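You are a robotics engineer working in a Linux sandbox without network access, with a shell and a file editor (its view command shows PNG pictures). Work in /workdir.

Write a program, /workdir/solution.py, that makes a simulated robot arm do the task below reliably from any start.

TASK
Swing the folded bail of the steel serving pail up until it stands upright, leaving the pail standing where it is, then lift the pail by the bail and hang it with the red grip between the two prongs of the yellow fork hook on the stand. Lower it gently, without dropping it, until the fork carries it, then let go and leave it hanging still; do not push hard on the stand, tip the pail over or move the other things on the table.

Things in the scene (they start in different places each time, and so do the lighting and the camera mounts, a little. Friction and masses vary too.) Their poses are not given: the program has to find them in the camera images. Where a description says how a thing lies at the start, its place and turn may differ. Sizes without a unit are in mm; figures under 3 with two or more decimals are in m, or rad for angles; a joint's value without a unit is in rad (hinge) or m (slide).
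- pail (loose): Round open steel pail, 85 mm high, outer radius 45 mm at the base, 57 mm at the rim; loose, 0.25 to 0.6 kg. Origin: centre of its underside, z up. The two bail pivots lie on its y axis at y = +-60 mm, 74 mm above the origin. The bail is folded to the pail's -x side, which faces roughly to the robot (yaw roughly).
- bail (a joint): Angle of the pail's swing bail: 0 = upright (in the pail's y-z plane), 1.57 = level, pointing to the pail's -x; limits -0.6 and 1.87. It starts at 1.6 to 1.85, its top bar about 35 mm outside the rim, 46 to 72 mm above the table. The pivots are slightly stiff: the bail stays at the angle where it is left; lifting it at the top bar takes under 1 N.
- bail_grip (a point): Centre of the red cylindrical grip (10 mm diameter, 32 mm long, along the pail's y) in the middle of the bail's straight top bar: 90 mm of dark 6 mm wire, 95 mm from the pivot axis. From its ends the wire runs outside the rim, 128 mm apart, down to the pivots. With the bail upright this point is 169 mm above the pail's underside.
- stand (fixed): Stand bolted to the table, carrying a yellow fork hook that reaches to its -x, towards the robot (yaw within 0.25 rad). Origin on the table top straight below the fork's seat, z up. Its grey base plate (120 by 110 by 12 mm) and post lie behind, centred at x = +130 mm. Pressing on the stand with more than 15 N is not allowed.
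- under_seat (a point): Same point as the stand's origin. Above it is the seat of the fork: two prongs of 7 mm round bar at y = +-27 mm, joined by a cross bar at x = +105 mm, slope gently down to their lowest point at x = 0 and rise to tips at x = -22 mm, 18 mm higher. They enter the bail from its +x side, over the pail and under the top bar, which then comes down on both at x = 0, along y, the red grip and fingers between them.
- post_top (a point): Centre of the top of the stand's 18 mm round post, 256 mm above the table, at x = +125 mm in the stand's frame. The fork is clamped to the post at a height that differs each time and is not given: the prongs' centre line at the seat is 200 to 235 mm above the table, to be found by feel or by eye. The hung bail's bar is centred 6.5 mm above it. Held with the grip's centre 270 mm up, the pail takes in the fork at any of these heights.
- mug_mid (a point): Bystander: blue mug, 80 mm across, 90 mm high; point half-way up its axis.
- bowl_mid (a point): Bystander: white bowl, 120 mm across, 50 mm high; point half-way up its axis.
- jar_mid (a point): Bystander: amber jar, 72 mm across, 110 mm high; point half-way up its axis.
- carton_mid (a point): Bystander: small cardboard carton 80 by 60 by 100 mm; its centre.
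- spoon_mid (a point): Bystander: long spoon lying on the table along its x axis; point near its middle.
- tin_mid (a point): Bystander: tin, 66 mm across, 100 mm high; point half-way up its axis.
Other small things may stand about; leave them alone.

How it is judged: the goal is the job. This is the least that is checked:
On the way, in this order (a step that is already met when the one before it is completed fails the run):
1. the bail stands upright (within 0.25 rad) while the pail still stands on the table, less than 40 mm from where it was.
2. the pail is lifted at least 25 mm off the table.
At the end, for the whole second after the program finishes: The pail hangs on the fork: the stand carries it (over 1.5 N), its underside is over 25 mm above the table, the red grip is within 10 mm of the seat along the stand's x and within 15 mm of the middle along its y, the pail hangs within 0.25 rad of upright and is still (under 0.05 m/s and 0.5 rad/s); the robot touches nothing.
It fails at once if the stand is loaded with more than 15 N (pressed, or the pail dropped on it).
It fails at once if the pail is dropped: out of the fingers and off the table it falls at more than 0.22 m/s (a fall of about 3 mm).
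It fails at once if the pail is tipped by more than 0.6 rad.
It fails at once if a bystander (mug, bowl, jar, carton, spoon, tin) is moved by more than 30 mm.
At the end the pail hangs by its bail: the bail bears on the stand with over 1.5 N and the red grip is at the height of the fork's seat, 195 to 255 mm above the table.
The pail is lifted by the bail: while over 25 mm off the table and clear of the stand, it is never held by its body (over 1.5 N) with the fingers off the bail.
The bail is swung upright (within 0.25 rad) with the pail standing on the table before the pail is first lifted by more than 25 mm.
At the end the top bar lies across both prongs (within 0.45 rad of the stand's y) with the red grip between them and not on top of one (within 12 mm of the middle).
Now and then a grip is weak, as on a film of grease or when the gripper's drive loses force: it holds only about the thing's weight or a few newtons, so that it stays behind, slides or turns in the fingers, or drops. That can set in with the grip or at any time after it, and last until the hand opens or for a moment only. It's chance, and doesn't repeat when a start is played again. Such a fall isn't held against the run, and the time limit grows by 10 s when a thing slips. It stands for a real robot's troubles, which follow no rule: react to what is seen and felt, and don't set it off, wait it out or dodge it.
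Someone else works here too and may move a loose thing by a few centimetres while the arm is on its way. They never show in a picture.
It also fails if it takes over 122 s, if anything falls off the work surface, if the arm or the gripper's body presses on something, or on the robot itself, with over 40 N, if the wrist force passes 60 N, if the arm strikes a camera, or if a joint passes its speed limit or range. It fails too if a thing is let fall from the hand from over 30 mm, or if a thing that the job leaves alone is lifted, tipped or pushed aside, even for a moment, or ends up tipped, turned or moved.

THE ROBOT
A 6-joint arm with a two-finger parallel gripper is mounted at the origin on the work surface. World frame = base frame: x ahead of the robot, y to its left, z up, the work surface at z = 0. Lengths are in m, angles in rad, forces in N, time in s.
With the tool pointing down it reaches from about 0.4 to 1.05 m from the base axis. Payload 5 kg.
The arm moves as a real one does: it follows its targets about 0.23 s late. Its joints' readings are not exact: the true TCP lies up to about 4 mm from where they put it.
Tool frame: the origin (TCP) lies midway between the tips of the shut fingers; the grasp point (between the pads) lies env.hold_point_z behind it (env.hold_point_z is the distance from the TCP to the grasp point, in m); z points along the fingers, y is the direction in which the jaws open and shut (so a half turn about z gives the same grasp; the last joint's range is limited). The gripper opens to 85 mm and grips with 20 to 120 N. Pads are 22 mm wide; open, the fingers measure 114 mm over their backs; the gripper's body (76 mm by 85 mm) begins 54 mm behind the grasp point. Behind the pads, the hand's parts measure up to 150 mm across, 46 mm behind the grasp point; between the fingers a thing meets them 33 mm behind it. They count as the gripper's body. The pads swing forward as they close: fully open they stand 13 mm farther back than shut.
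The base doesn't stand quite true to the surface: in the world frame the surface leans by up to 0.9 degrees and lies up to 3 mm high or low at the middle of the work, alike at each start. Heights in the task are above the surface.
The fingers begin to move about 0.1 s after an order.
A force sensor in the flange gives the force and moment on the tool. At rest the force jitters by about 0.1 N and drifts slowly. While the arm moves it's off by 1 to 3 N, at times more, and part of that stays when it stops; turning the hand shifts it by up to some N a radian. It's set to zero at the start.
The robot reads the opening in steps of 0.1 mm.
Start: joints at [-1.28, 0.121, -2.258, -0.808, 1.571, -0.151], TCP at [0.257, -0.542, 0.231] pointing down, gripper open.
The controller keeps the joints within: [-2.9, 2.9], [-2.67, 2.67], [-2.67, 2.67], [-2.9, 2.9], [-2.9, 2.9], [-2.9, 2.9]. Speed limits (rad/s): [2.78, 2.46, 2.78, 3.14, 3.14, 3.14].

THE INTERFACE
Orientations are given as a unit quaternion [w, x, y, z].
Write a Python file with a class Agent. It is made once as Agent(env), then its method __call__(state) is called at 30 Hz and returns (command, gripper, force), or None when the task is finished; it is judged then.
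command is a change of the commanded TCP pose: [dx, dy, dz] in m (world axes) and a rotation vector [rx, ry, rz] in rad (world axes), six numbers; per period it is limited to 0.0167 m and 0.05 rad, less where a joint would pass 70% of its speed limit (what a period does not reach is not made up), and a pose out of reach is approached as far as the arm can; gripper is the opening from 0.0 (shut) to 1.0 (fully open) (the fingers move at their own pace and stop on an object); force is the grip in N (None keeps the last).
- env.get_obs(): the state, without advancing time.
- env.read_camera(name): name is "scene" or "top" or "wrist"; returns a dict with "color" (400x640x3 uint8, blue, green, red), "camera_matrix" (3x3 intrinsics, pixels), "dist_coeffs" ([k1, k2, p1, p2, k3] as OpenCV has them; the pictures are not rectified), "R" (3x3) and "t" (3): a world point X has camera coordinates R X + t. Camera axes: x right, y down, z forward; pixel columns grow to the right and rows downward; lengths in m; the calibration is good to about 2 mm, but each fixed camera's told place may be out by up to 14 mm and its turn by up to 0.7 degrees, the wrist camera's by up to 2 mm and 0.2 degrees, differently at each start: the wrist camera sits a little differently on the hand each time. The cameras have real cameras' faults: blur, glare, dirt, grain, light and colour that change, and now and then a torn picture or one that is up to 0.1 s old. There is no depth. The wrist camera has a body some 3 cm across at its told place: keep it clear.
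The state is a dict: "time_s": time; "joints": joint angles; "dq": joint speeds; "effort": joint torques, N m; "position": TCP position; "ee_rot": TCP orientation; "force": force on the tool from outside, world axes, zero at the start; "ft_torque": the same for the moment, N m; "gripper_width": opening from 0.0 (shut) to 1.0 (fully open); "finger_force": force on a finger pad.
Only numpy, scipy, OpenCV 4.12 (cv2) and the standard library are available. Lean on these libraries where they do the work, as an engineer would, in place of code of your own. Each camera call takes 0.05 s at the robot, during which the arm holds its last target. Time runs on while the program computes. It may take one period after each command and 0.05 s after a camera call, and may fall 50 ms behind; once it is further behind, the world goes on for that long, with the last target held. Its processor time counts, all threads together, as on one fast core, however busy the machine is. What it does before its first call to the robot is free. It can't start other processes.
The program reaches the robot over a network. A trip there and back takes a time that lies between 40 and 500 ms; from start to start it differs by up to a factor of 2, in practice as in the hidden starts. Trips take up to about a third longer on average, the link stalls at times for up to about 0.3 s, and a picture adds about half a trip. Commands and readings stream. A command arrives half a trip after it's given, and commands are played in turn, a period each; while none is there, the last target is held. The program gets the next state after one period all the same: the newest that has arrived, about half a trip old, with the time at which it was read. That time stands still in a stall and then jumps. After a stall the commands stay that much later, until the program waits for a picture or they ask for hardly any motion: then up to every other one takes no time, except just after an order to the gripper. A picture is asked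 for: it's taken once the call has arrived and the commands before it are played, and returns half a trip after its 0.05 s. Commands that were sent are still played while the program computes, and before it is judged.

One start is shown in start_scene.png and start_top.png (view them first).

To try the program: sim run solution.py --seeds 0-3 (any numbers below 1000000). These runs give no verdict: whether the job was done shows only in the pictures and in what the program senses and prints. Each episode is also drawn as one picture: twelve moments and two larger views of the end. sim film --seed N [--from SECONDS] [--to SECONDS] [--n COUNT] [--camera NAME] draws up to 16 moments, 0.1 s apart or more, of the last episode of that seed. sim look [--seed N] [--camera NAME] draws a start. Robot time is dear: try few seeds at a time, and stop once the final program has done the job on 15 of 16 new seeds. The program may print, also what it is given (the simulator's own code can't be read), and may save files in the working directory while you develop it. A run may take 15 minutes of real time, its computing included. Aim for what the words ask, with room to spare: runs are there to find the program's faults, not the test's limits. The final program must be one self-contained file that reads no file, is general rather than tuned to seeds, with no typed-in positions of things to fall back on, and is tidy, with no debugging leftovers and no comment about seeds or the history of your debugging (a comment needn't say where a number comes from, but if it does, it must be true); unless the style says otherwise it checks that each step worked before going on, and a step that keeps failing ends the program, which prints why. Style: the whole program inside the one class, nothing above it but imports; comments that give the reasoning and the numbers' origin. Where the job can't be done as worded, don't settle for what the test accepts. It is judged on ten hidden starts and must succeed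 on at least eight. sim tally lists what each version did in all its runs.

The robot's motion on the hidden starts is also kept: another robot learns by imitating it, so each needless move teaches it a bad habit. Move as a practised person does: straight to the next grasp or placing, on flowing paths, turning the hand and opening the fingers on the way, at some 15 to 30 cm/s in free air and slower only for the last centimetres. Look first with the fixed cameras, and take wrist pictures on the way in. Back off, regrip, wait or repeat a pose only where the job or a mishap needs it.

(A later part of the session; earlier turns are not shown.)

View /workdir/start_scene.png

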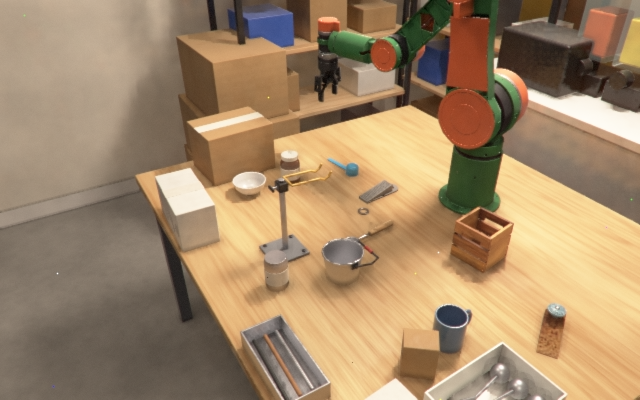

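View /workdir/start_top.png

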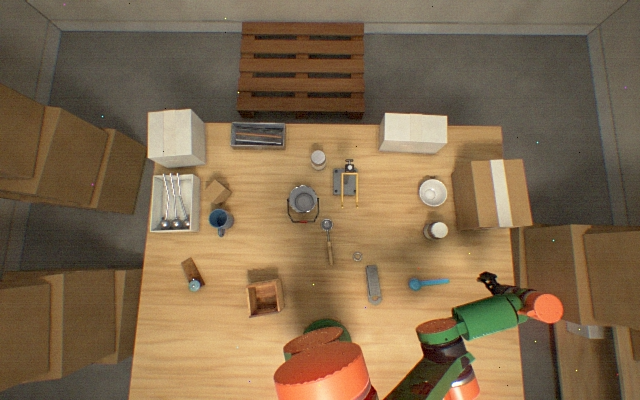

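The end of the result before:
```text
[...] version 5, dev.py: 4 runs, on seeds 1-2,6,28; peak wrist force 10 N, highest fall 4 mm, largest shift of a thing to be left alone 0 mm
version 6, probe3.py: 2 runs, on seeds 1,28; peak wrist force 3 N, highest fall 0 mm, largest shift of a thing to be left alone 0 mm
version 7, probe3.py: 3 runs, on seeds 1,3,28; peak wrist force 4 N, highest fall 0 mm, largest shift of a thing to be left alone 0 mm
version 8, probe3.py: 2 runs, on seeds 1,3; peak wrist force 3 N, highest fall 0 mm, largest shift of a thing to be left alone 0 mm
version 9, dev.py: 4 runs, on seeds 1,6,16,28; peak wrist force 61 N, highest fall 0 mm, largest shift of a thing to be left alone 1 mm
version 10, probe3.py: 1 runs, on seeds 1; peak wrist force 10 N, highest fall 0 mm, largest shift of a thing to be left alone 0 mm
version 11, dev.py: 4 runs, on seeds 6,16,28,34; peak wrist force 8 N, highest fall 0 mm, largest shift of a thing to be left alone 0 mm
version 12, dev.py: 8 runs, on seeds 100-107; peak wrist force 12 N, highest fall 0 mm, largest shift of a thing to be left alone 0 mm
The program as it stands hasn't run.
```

```bash
cd /workdir && cat > pl.py <<'E'
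import sys,pickle,numpy as np
np.set_printoptions(precision=1,suppress=True,linewidth=200)
F,L,side=pickle.load(open('data/run_%s.pkl'%sys.argv[1],'rb'))
a,b=float(sys.argv[2]),float(sys.argv[3]);st=int(sys.argv[4]) if len(sys.argv)>4 else 2
for tag,s,h,o in L[::st]:
    if a<=s['time_s']<=b: print('%-7s %.2f'%(tag[:7],s['time_s']),s['position']*1e3,h[:3]*1e3,'F',s['force'],'M',s['ft_torque']*100,'w %.1f o %.1f ff %.1f'%(s['gripper_width']*85,o*1e3,s['finger_force']))
E
python3 - <<'E'
import pickle,numpy as np
for sd in range(100,108):
    F,L,side=pickle.load(open('data/run_%d.pkl'%sd,'rb'))
    out=[]
    for tag in dict.fromkeys(l[0] for l in L):
        S=[l[1] for l in L if l[0]==tag];f=[np.linalg.norm(s['force']) for s in S];k=int(np.argmax(f))
        out.append('%s[%.1f] %.1f@%.1f'%(tag[:5],S[0]['time_s'],f[k],S[k]['time_s']))
    print(sd,*out)
E
```

```text
100 appro[0.0] 7.1@3.3 pinch[3.6] 5.8@5.0 swing[6.1] 6.8@6.9 carry[7.9] 7.5@10.2 hook_[10.5] 7.5@12.6 touch[12.9] 5.3@13.6 let_g[16.3] 7.2@16.6
101 appro[0.0] 3.7@1.1 pinch[2.5] 2.5@3.5 swing[4.6] 7.4@5.6 carry[6.4] 8.6@7.5 hook_[9.2] 7.3@10.9 touch[11.4] 6.0@14.0 let_g[14.4] 3.3@14.4
102 appro[0.0] 3.3@2.4 pinch[3.9] 3.4@5.0 swing[6.5] 3.8@7.1 carry[8.3] 8.0@9.4 hook_[11.8] 6.9@12.0 touch[14.0] 5.7@14.2 let_g[17.5] 2.7@17.5
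103 appro[0.0] 3.1@1.2 pinch[2.3] 2.8@3.8 swing[4.7] 3.3@5.7 carry[6.5] 6.0@9.2 hook_[9.5] 4.8@10.8 touch[11.7] 4.0@15.4 let_g[16.0] 3.9@16.3
104 appro[0.0] 4.4@3.5 pinch[4.2] 3.8@6.5 swing[6.6] 5.1@7.4 carry[8.5] 7.8@10.8 hook_[11.2] 6.2@12.7 touch[13.6] 5.5@13.7 let_g[17.1] 4.3@17.5
105 appro[0.0] 7.8@3.8 pinch[4.0] 8.4@6.4 swing[6.4] 8.8@7.2 carry[8.3] 9.7@10.6 hook_[12.1] 8.4@14.1 touch[14.5] 7.8@14.5 let_g[17.8] 8.2@19.1
106 appro[0.0] 3.3@1.4 pinch[3.1] 3.1@4.3 swing[5.3] 2.7@5.5 carry[7.1] 6.0@9.8 hook_[9.9] 4.5@11.6 touch[12.0] 3.6@12.4 let_g[15.1] 3.3@16.2
107 appro[0.0] 6.5@3.3 pinch[3.7] 5.0@5.5 swing[6.2] 9.2@7.3 carry[8.2] 10.4@9.2 hook_[11.5] 8.0@11.7 touch[13.7] 7.3@16.5 let_g[17.0] 5.8@17.0
```

```bash
cd /workdir && cat o.txt; python3 pl.py 106 6.2 9 1
```

```text
seed 100: ran (19.87 s, 0.15 s of it while the program computed)
  peaks (forces smoothed over 0.04 s; joint_speed as a share of its limit): {'wrist_N': 3.83, 'joint_speed': 0.44}
  printed:
    grasp 0.0 [0.3   0.    0.017] data/r_8680.pkl
    Done: the pail hangs on the fork.
    data/r_8680.pkl appro 0.0 pinch 4.1 swing 6.1 carry 8.4 hook_ 10.5 touch 12.9 let_g 16.3
seed 101: ran (17.51 s, 0.12 s of it while the program computed)
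  peaks (forces smoothed over 0.04 s; joint_speed as a share of its limit): {'wrist_N': 6.58, 'joint_speed': 0.37}
  printed:
    grasp 0.03 [0.3   0.    0.017] data/r_638514.pkl
    Done: the pail hangs on the fork.
    data/r_638514.pkl appro 0.0 pinch 2.7 swing 4.6 carry 6.7 hook_ 9.2 touch 11.4 let_g 14.4
seed 102: ran (20.87 s, 0.17 s of it while the program computed)
  peaks (forces smoothed over 0.04 s; joint_speed as a share of its limit): {'wrist_N': 6.38, 'joint_speed': 0.46}; upsets: ['pail was moved 26 mm at 3.3 s']
  printed:
    grasp 0.0 [0.3   0.    0.017] data/r_236947.pkl
    Done: the pail hangs on the fork.
    data/r_236947.pkl appro 0.0 pinch 4.3 swing 6.5 carry 8.7 hook_ 11.8 touch 14.0 let_g 17.5
seed 103: ran (19.22 s, 0.17 s of it while the program computed)
  peaks (forces smoothed over 0.04 s; joint_speed as a share of its limit): {'wrist_N': 4.0, 'joint_speed': 0.33}; upsets: ['pail was moved 18 mm at 1.8 s']
  printed:
    grasp 0.15 [0.45  0.    0.017] data/r_157262.pkl
    Done: the pail hangs on the fork.
    data/r_157262.pkl appro 0.0 pinch 2.7 swing 4.7 carry 6.8 hook_ 9.5 touch 11.7 let_g 16.0
seed 104: ran (20.51 s, 0.17 s of it while the program computed)
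  peaks (forces smoothed over 0.04 s; joint_speed as a share of its limit): {'wrist_N': 5.32, 'joint_speed': 0.4}
  printed:
    grasp 0.24 [0.3   0.    0.013] data/r_892136.pkl
    Done: the pail hangs on the fork.
    data/r_892136.pkl appro 0.0 pinch 4.6 swing 6.6 carry 8.9 hook_ 11.2 touch 13.6 let_g 17.1
seed 105: ran (21.27 s, 0.14 s of it while the program computed)
  peaks (forces smoothed over 0.04 s; joint_speed as a share of its limit): {'wrist_N': 4.81, 'joint_speed': 0.26}; upsets: ['pail was moved 29 mm at 3.8 s']
  printed:
    grasp 0.0 [0.3   0.    0.017] data/r_195771.pkl
    Done: the pail hangs on the fork.
    data/r_195771.pkl appro 0.0 pinch 4.5 swing 6.4 carry 8.8 hook_ 12.1 touch 14.5 let_g 17.8
seed 106: ran (18.27 s, 0.15 s of it while the program computed)
  peaks (forces smoothed over 0.04 s; joint_speed as a share of its limit): {'wrist_N': 12.06, 'joint_speed': 0.27}
  printed:
    grasp 0.12 [0.3   0.    0.017] data/r_64726.pkl
    Done: the pail hangs on the fork.
    data/r_64726.pkl appro 0.0 pinch 3.4 swing 5.3 carry 7.4 hook_ 9.9 touch 12.0 let_g 15.1
seed 107: ran (20.16 s, 0.17 s of it while the program computed)
  peaks (forces smoothed over 0.04 s; joint_speed as a share of its limit): {'wrist_N': 6.93, 'joint_speed': 0.47}
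  printed:
    grasp 0.24 [0.3   0.    0.013] data/r_528484.pkl
    Done: the pail hangs on the fork.
    data/r_528484.pkl appro 0.0 pinch 4.0 swing 6.2 carry 8.5 hook_ 11.5 touch 13.7 let_g 17.0
seed 100 drawn, picture: /workdir/pics/film_79_100.png
seed 101 drawn, picture: /workdir/pics/film_79_101.png
seed 102 drawn, picture: /workdir/pics/film_79_102.png
seed 103 drawn, picture: /workdir/pics/film_79_103.png
seed 104 drawn, picture: /workdir/pics/film_79_104.png
seed 105 drawn, picture: /workdir/pics/film_79_105.png
seed 106 drawn, picture: /workdir/pics/film_79_106.png
seed 107 drawn, picture: /workdir/pics/film_79_107.png
8 run
swing   6.22 [ 608.7 -126.3   90.4] [ 648.4 -128.4  147.5] F [ 0.2 -0.8 -0.3] M [-1.1 48.6 -2.6] w 9.8 o 12.0 ff 2.8
swing   6.26 [ 609.8 -126.3   94.5] [ 652.3 -128.6  149.4] F [-1.2 -1.4 -0.4] M [-1.4 50.8 -2.6] w 9.8 o 12.0 ff 2.8
swing   6.29 [ 611.1 -126.2   98.4] [ 656.3 -128.8  150.8] F [-1.9 -0.2  0. ] M [-0.  51.9 -3.8] w 9.8 o 12.0 ff 2.8
swing   6.33 [ 612.4 -126.2  102.4] [ 660.5 -129.   151.9] F [-1.  -0.2  0.6] M [ 0.1 53.4 -2.8] w 9.8 o 12.0 ff 2.8
swing   6.36 [ 614.1 -126.2  106.3] [ 664.8 -129.2  152.6] F [-2.   0.2  0.3] M [-0.2 73.9 -3.6] w 11.7 o 12.0 ff 1.4
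swing   6.39 [ 616.  -126.3  110.2] [ 669.  -129.4  153.2] F [-1.7 -0.6  1.9] M [ 0.6 58.5 -4.3] w 11.9 o 12.0 ff 1.0
swing   6.42 [ 618.1 -126.5  114. ] [ 673.4 -129.6  153.6] F [-1.8  0.   1.2] M [-0.9 56.2 -2.5] w 12.0 o 12.0 ff 1.0
swing   6.46 [ 620.4 -126.6  117.9] [ 677.6 -129.8  153.8] F [-1.5 -0.3  0.7] M [-0.6 39.9 -1.3] w 12.0 o 12.0 ff 0.6
swing   6.49 [ 622.9 -126.8  121.7] [ 681.7 -130.   153.8] F [-0.8 -1.8  0.3] M [ 0. 22. -2.] w 12.0 o 12.0 ff 0.1
swing   6.53 [ 625.5 -126.9  125.4] [ 685.4 -130.2  153.7] F [-0.2 -0.4 -1.4] M [-0.1 20.5 -1.9] w 12.0 o 12.0 ff 0.1
swing   6.56 [ 628.3 -127.1  128.9] [ 688.6 -130.4  153.5] F [-0.3 -0.5 -0.7] M [ 1.9 20.4 -1.4] w 12.0 o 12.0 ff 0.1
swing   6.59 [ 631.1 -127.2  132.4] [ 691.  -130.5  153.3] F [-0.2 -0.2 -0.4] M [-1.6 20.4 -0.5] w 12.0 o 12.0 ff 0.1
swing   6.62 [ 634.1 -127.4  135.7] [ 692.8 -130.6  153.1] F [0.1 0.4 0.6] M [ 1.7 20.  -1.1] w 12.0 o 12.0 ff 0.1
swing   6.66 [ 637.2 -127.6  138.9] [ 693.9 -130.6  153. ] F [-0.6 -0.8  0.7] M [ 1.8 20.4 -0.8] w 12.0 o 12.0 ff 0.1
swing   6.69 [ 640.5 -127.7  141.9] [ 694.6 -130.7  153. ] F [-0.8 -0.9 -0.8] M [ 0.4 19.5 -1.3] w 12.0 o 12.0 ff 0.1
swing   6.72 [ 644.  -127.9  144.7] [ 694.9 -130.7  152.9] F [ 0.  -0.7  0.5] M [ 3.1 18.9 -1.3] w 12.0 o 12.0 ff 0.1
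swing   6.76 [ 647.6 -128.1  147.2] [ 695.1 -130.7  152.9] F [ 1.3  0.1 -0.7] M [ 0.3 16.9 -2.5] w 12.0 o 12.0 ff 0.1
swing   6.79 [ 651.4 -128.3  149.5] [ 695.1 -130.7  152.9] F [0.2 0.1 1.2] M [-0.1 21.3 -1.2] w 12.0 o 12.0 ff 0.2
swing   6.83 [ 655.3 -128.5  151.4] [ 695.1 -130.7  152.9] F [ 0.6 -0.3  2. ] M [ 3.8 20.  -0.7] w 12.0 o 12.0 ff 0.2
swing   6.86 [ 659.3 -128.7  153.1] [ 695.1 -130.7  152.9] F [ 0.1 -0.7  1.5] M [ 1.  19.3 -1.2] w 12.0 o 12.0 ff 0.2
swing   6.89 [ 663.4 -128.9  154.3] [ 695.1 -130.7  152.9] F [ 0.1 -1.1  0.8] M [-1.  17.4 -1.3] w 12.0 o 12.0 ff 0.2
swing   6.92 [ 667.5 -129.1  155.4] [ 695.1 -130.7  152.9] F [-0.5 -0.6  1.3] M [ 0.4 16.  -0.8] w 12.0 o 0.0 ff 0.1
swing   6.96 [ 671.6 -129.4  156.3] [ 695.1 -130.7  152.9] F [1.1 0.3 0.9] M [ 2.2 15.5 -1.7] w 12.0 o 0.0 ff 0.1
swing   6.99 [ 675.5 -129.6  157. ] [ 695.1 -130.7  152.9] F [ 1.8 -0.1  0.2] M [ 2.2 12.8 -3.4] w 12.0 o 0.0 ff 0.1
swing   7.03 [ 679.2 -129.8  157.4] [ 695.1 -130.7  152.9] F [ 0.2 -0.2  0. ] M [ 1.2 14.2  0.9] w 12.0 o 0.0 ff 0.1
carry   7.06 [ 682.6 -129.9  157.6] [ 695.1 -130.7  153.1] F [ 0.8 -0.9  0.9] M [ 1.  12.1 -1.9] w 12.0 o 0.0 ff 0.1
carry   7.46 [ 693.5 -130.4  152.4] [ 695.1 -130.7  153.4] F [-0.8  1.4  4.6] M [17.4 26.3 -0.5] w 8.3 o 0.0 ff 39.1
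carry   7.49 [ 693.6 -130.4  152.4] [ 695.1 -130.7  154. ] F [-0.9  1.4  3.4] M [15.3 29.8 -0.3] w 8.3 o 0.0 ff 39.0
carry   7.53 [ 693.7 -130.4  152.4] [ 695.1 -130.7  155.1] F [-1.   1.5  3.3] M [17.3 30.9 -0.9] w 8.3 o 0.0 ff 39.0
carry   7.56 [ 693.7 -130.4  152.5] [ 695.1 -130.7  156.8] F [-1.2  1.6  1.9] M [18.4 33.4 -0.4] w 8.3 o 0.0 ff 38.9
carry   7.59 [ 693.8 -130.5  152.5] [ 695.1 -130.7  159. ] F [-1.1  1.4  0.6] M [15.1 37.7 -1.4] w 8.3 o 0.0 ff 38.9
carry   7.62 [ 693.9 -130.5  152.5] [ 695.1 -130.7  162. ] F [-0.8  0.8 -0.8] M [10.  39.8 -1.6] w 8.3 o 0.0 ff 38.9
carry   7.66 [ 694.  -130.6  152.6] [ 695.1 -130.7  165.6] F [-0.2  0.6 -2.9] M [ 4.8 26.  -0.7] w 8.3 o 0.0 ff 38.9
carry   7.69 [ 694.1 -130.6  152.6] [ 695.1 -130.7  169.9] F [ 0.3  0.6 -2.9] M [ 1.7 19.3 -0.8] w 8.3 o 0.0 ff 39.0
carry   7.72 [ 694.2 -130.6  152.7] [ 695.1 -130.7  174.9] F [ 0.6  0.9 -3.2] M [ 3.1 21.2 -0.8] w 8.3 o 0.0 ff 38.9
carry   7.76 [ 694.3 -130.6  152.8] [ 695.1 -130.7  180.6] F [ 0.8  0.6 -3.2] M [ 2.  19.6 -1.6] w 8.3 o 0.0 ff 38.9
carry   7.79 [ 694.4 -130.6  152.8] [ 695.1 -130.7  186.9] F [ 0.8  0.3 -2.8] M [ 0.9 18.5 -1.7] w 8.3 o 0.0 ff 38.9
carry   7.83 [ 694.4 -130.6  152.7] [ 695.1 -130.7  193.9] F [ 1.   0.4 -2.7] M [-1.  12.2 -2.1] w 8.3 o 0.0 ff 39.0
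carry   7.86 [ 694.3 -130.6  152.7] [ 695.1 -130.7  201.4] F [ 0.9  0.2 -3.2] M [-0.7 14.4 -2.7] w 8.3 o 0.0 ff 38.9
carry   7.89 [ 694.2 -130.5  152.9] [ 695.1 -130.7  209.3] F [ 0.9  1.  -3.4] M [ 1.1 16.8 -2.5] w 8.3 o 0.0 ff 38.9
carry   7.92 [ 694.  -130.4  153.5] [ 695.1 -130.7  217.5] F [ 0.8  0.6 -4.1] M [ 1.9 19.6 -3.8] w 8.3 o 0.0 ff 38.9
carry   7.96 [ 693.8 -130.4  154.7] [ 695.1 -130.7  225.8] F [ 0.5  0.9 -4.7] M [ 0.5 20.7 -2.7] w 8.3 o 0.0 ff 38.9
carry   7.99 [ 693.7 -130.3  156.5] [ 695.  -130.6  233.9] F [-0.1 -0.8 -4.4] M [ 0.8 21.4 -0.4] w 8.3 o 0.0 ff 38.9
carry   8.03 [ 693.6 -130.3  159.1] [ 694.3 -130.1  241.7] F [ 0.7  0.3 -3.7] M [ 2.3 21.2 -1.8] w 8.3 o 0.0 ff 38.9
carry   8.06 [ 693.6 -130.4  162.4] [ 693.1 -129.1  248.9] F [ 0.7 -0.2 -4.1] M [ 1.2 20.9 -1.9] w 8.3 o 0.0 ff 38.9
carry   8.09 [ 693.8 -130.4  166.6] [ 691.3 -127.5  255.4] F [ 0.9 -0.5 -5.2] M [-2.  21.6 -1.7] w 8.3 o 0.0 ff 38.9
carry   8.12 [ 693.9 -130.5  171.6] [ 688.9 -125.5  261.1] F [ 2.2  0.5 -3.5] M [ 1.6 18.1 -4.9] w 8.3 o 0.0 ff 38.9
carry   8.16 [ 694.1 -130.5  177.2] [ 685.9 -122.9  266. ] F [ 0.5  0.3 -4.6] M [-0.8 20.5 -1.5] w 8.3 o 0.0 ff 38.9
carry   8.19 [ 694.4 -130.6  183.4] [ 682.3 -119.9  270.1] F [ 1.8 -0.1 -3.9] M [-0.4 19.1 -2.3] w 8.3 o 0.0 ff 38.9
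carry   8.22 [ 694.6 -130.6  190.1] [ 678.1 -116.4  273.4] F [ 0.6  0.3 -4.8] M [ 0.5 19.9 -1.7] w 8.3 o 0.0 ff 38.9
carry   8.26 [ 694.7 -130.7  197.2] [ 673.3 -112.3  276. ] F [ 0.7  1.  -3.6] M [ 0.8 19.5 -1.8] w 8.3 o 0.0 ff 38.9
carry   8.29 [ 694.9 -130.7  204.7] [ 667.9 -107.7  277.8] F [ 2.5 -0.2 -4.3] M [-0.3 18.3 -2.9] w 8.3 o 0.0 ff 38.9
carry   8.32 [ 695.  -130.7  212.4] [ 662.  -102.8  278.7] F [ 0.4 -0.5 -3.4] M [ 0.5 17.9 -1.6] w 8.3 o 0.0 ff 38.9
carry   8.36 [ 695.1 -130.6  220.4] [655.9 -97.6 279. ] F [ 2.6 -0.4 -4.7] M [-2.6 15.8 -3.4] w 8.3 o 0.0 ff 38.9
carry   8.39 [ 694.9 -130.3  228.4] [649.6 -92.2 279. ] F [ 1.1 -0.8 -3.6] M [-2.7 13.9 -1.9] w 8.3 o 0.0 ff 38.9
carry   8.43 [ 694.3 -129.7  236.2] [643.2 -86.8 279. ] F [ 1.8 -0.4 -4.1] M [-4.6 13.4 -2.3] w 8.3 o 0.0 ff 38.9
carry   8.46 [ 693.4 -128.8  243.7] [636.9 -81.5 279. ] F [ 1.5 -0.6 -3.8] M [-4.8 15.1 -4. ] w 8.3 o 0.0 ff 38.9
carry   8.49 [ 692.3 -127.6  251. ] [630.5 -76.1 279. ] F [ 1.3 -0.9 -3.5] M [-6.1 12.8 -2.1] w 8.3 o 0.0 ff 38.9
carry   8.53 [ 690.7 -126.   257.8] [624.1 -70.7 279. ] F [ 1.  -1.  -3.9] M [-6.5 10.2 -3.3] w 8.3 o 0.0 ff 38.9
carry   8.56 [ 688.6 -123.9  263.9] [617.8 -65.3 279. ] F [ 1.3 -1.6 -3.3] M [-5.8  8.5 -2.8] w 8.3 o 0.0 ff 38.9
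carry   8.59 [ 685.7 -121.3  269. ] [611.4 -59.9 279. ] F [ 1.9 -2.7 -2.9] M [-7.6  6.  -4.1] w 8.3 o 0.0 ff 38.9
carry   8.62 [ 682.1 -118.1  273.2] [605.  -54.5 279. ] F [ 1.3 -2.  -3.8] M [-6.6  5.5 -3. ] w 8.3 o 0.0 ff 38.9
carry   8.66 [ 677.8 -114.5  276.4] [598.7 -49.2 279. ] F [ 2.2 -1.2 -3. ] M [-5.  11.  -3.6] w 8.3 o 0.0 ff 38.9
carry   8.69 [ 673.  -110.4  278.8] [592.3 -43.8 279. ] F [ 1.4 -0.8 -3. ] M [-4.8 12.6 -2.3] w 8.3 o 0.0 ff 38.9
carry   8.72 [ 667.6 -105.9  280.4] [586.  -38.4 279. ] F [ 1.9 -2.1 -3.2] M [-5.1 14.  -2.8] w 8.3 o 0.0 ff 38.9
carry   8.76 [ 662.  -101.2  281.5] [579.6 -33.  279. ] F [ 2.5 -1.3 -2.3] M [-1.2 14.6 -4.3] w 8.3 o 0.0 ff 38.9
carry   8.79 [656.  -96.2 282. ] [573.3 -27.7 279. ] F [ 3.  -1.2 -2.2] M [-0.8 12.6 -4.1] w 8.3 o 0.0 ff 38.9
carry   8.82 [649.7 -91.1 282.1] [567.2 -22.5 278.9] F [ 0.7 -1.2 -3.1] M [ 0.3 20.4 -1.1] w 8.3 o 0.0 ff 38.9
carry   8.86 [643.4 -85.9 282.1] [561.4 -17.  278.2] F [ 1.7 -0.6 -2.4] M [ 1.2 21.4 -2.6] w 8.3 o 0.0 ff 38.9
carry   8.89 [637.2 -80.6 282.1] [556.2 -11.1 276.7] F [ 1.9 -0.6 -3.7] M [ 2.2 18.8 -4.8] w 8.3 o 0.0 ff 38.9
carry   8.93 [630.9 -75.3 282.2] [551.6  -4.8 274.6] F [ 0.4  0.3 -3.8] M [ 3.7 19.2 -4.6] w 8.3 o 0.0 ff 38.9
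carry   8.96 [624.7 -70.  282.3] [547.6   1.9 272.2] F [ 0.3  1.2 -4.3] M [ 1.1 19.2 -3.2] w 8.3 o 0.0 ff 38.9
carry   8.99 [618.4 -64.7 282.3] [544.4   9.  269.7] F [ 0.9  0.5 -3.3] M [ 0.7 19.2 -3. ] w 8.3 o 0.0 ff 38.9
```

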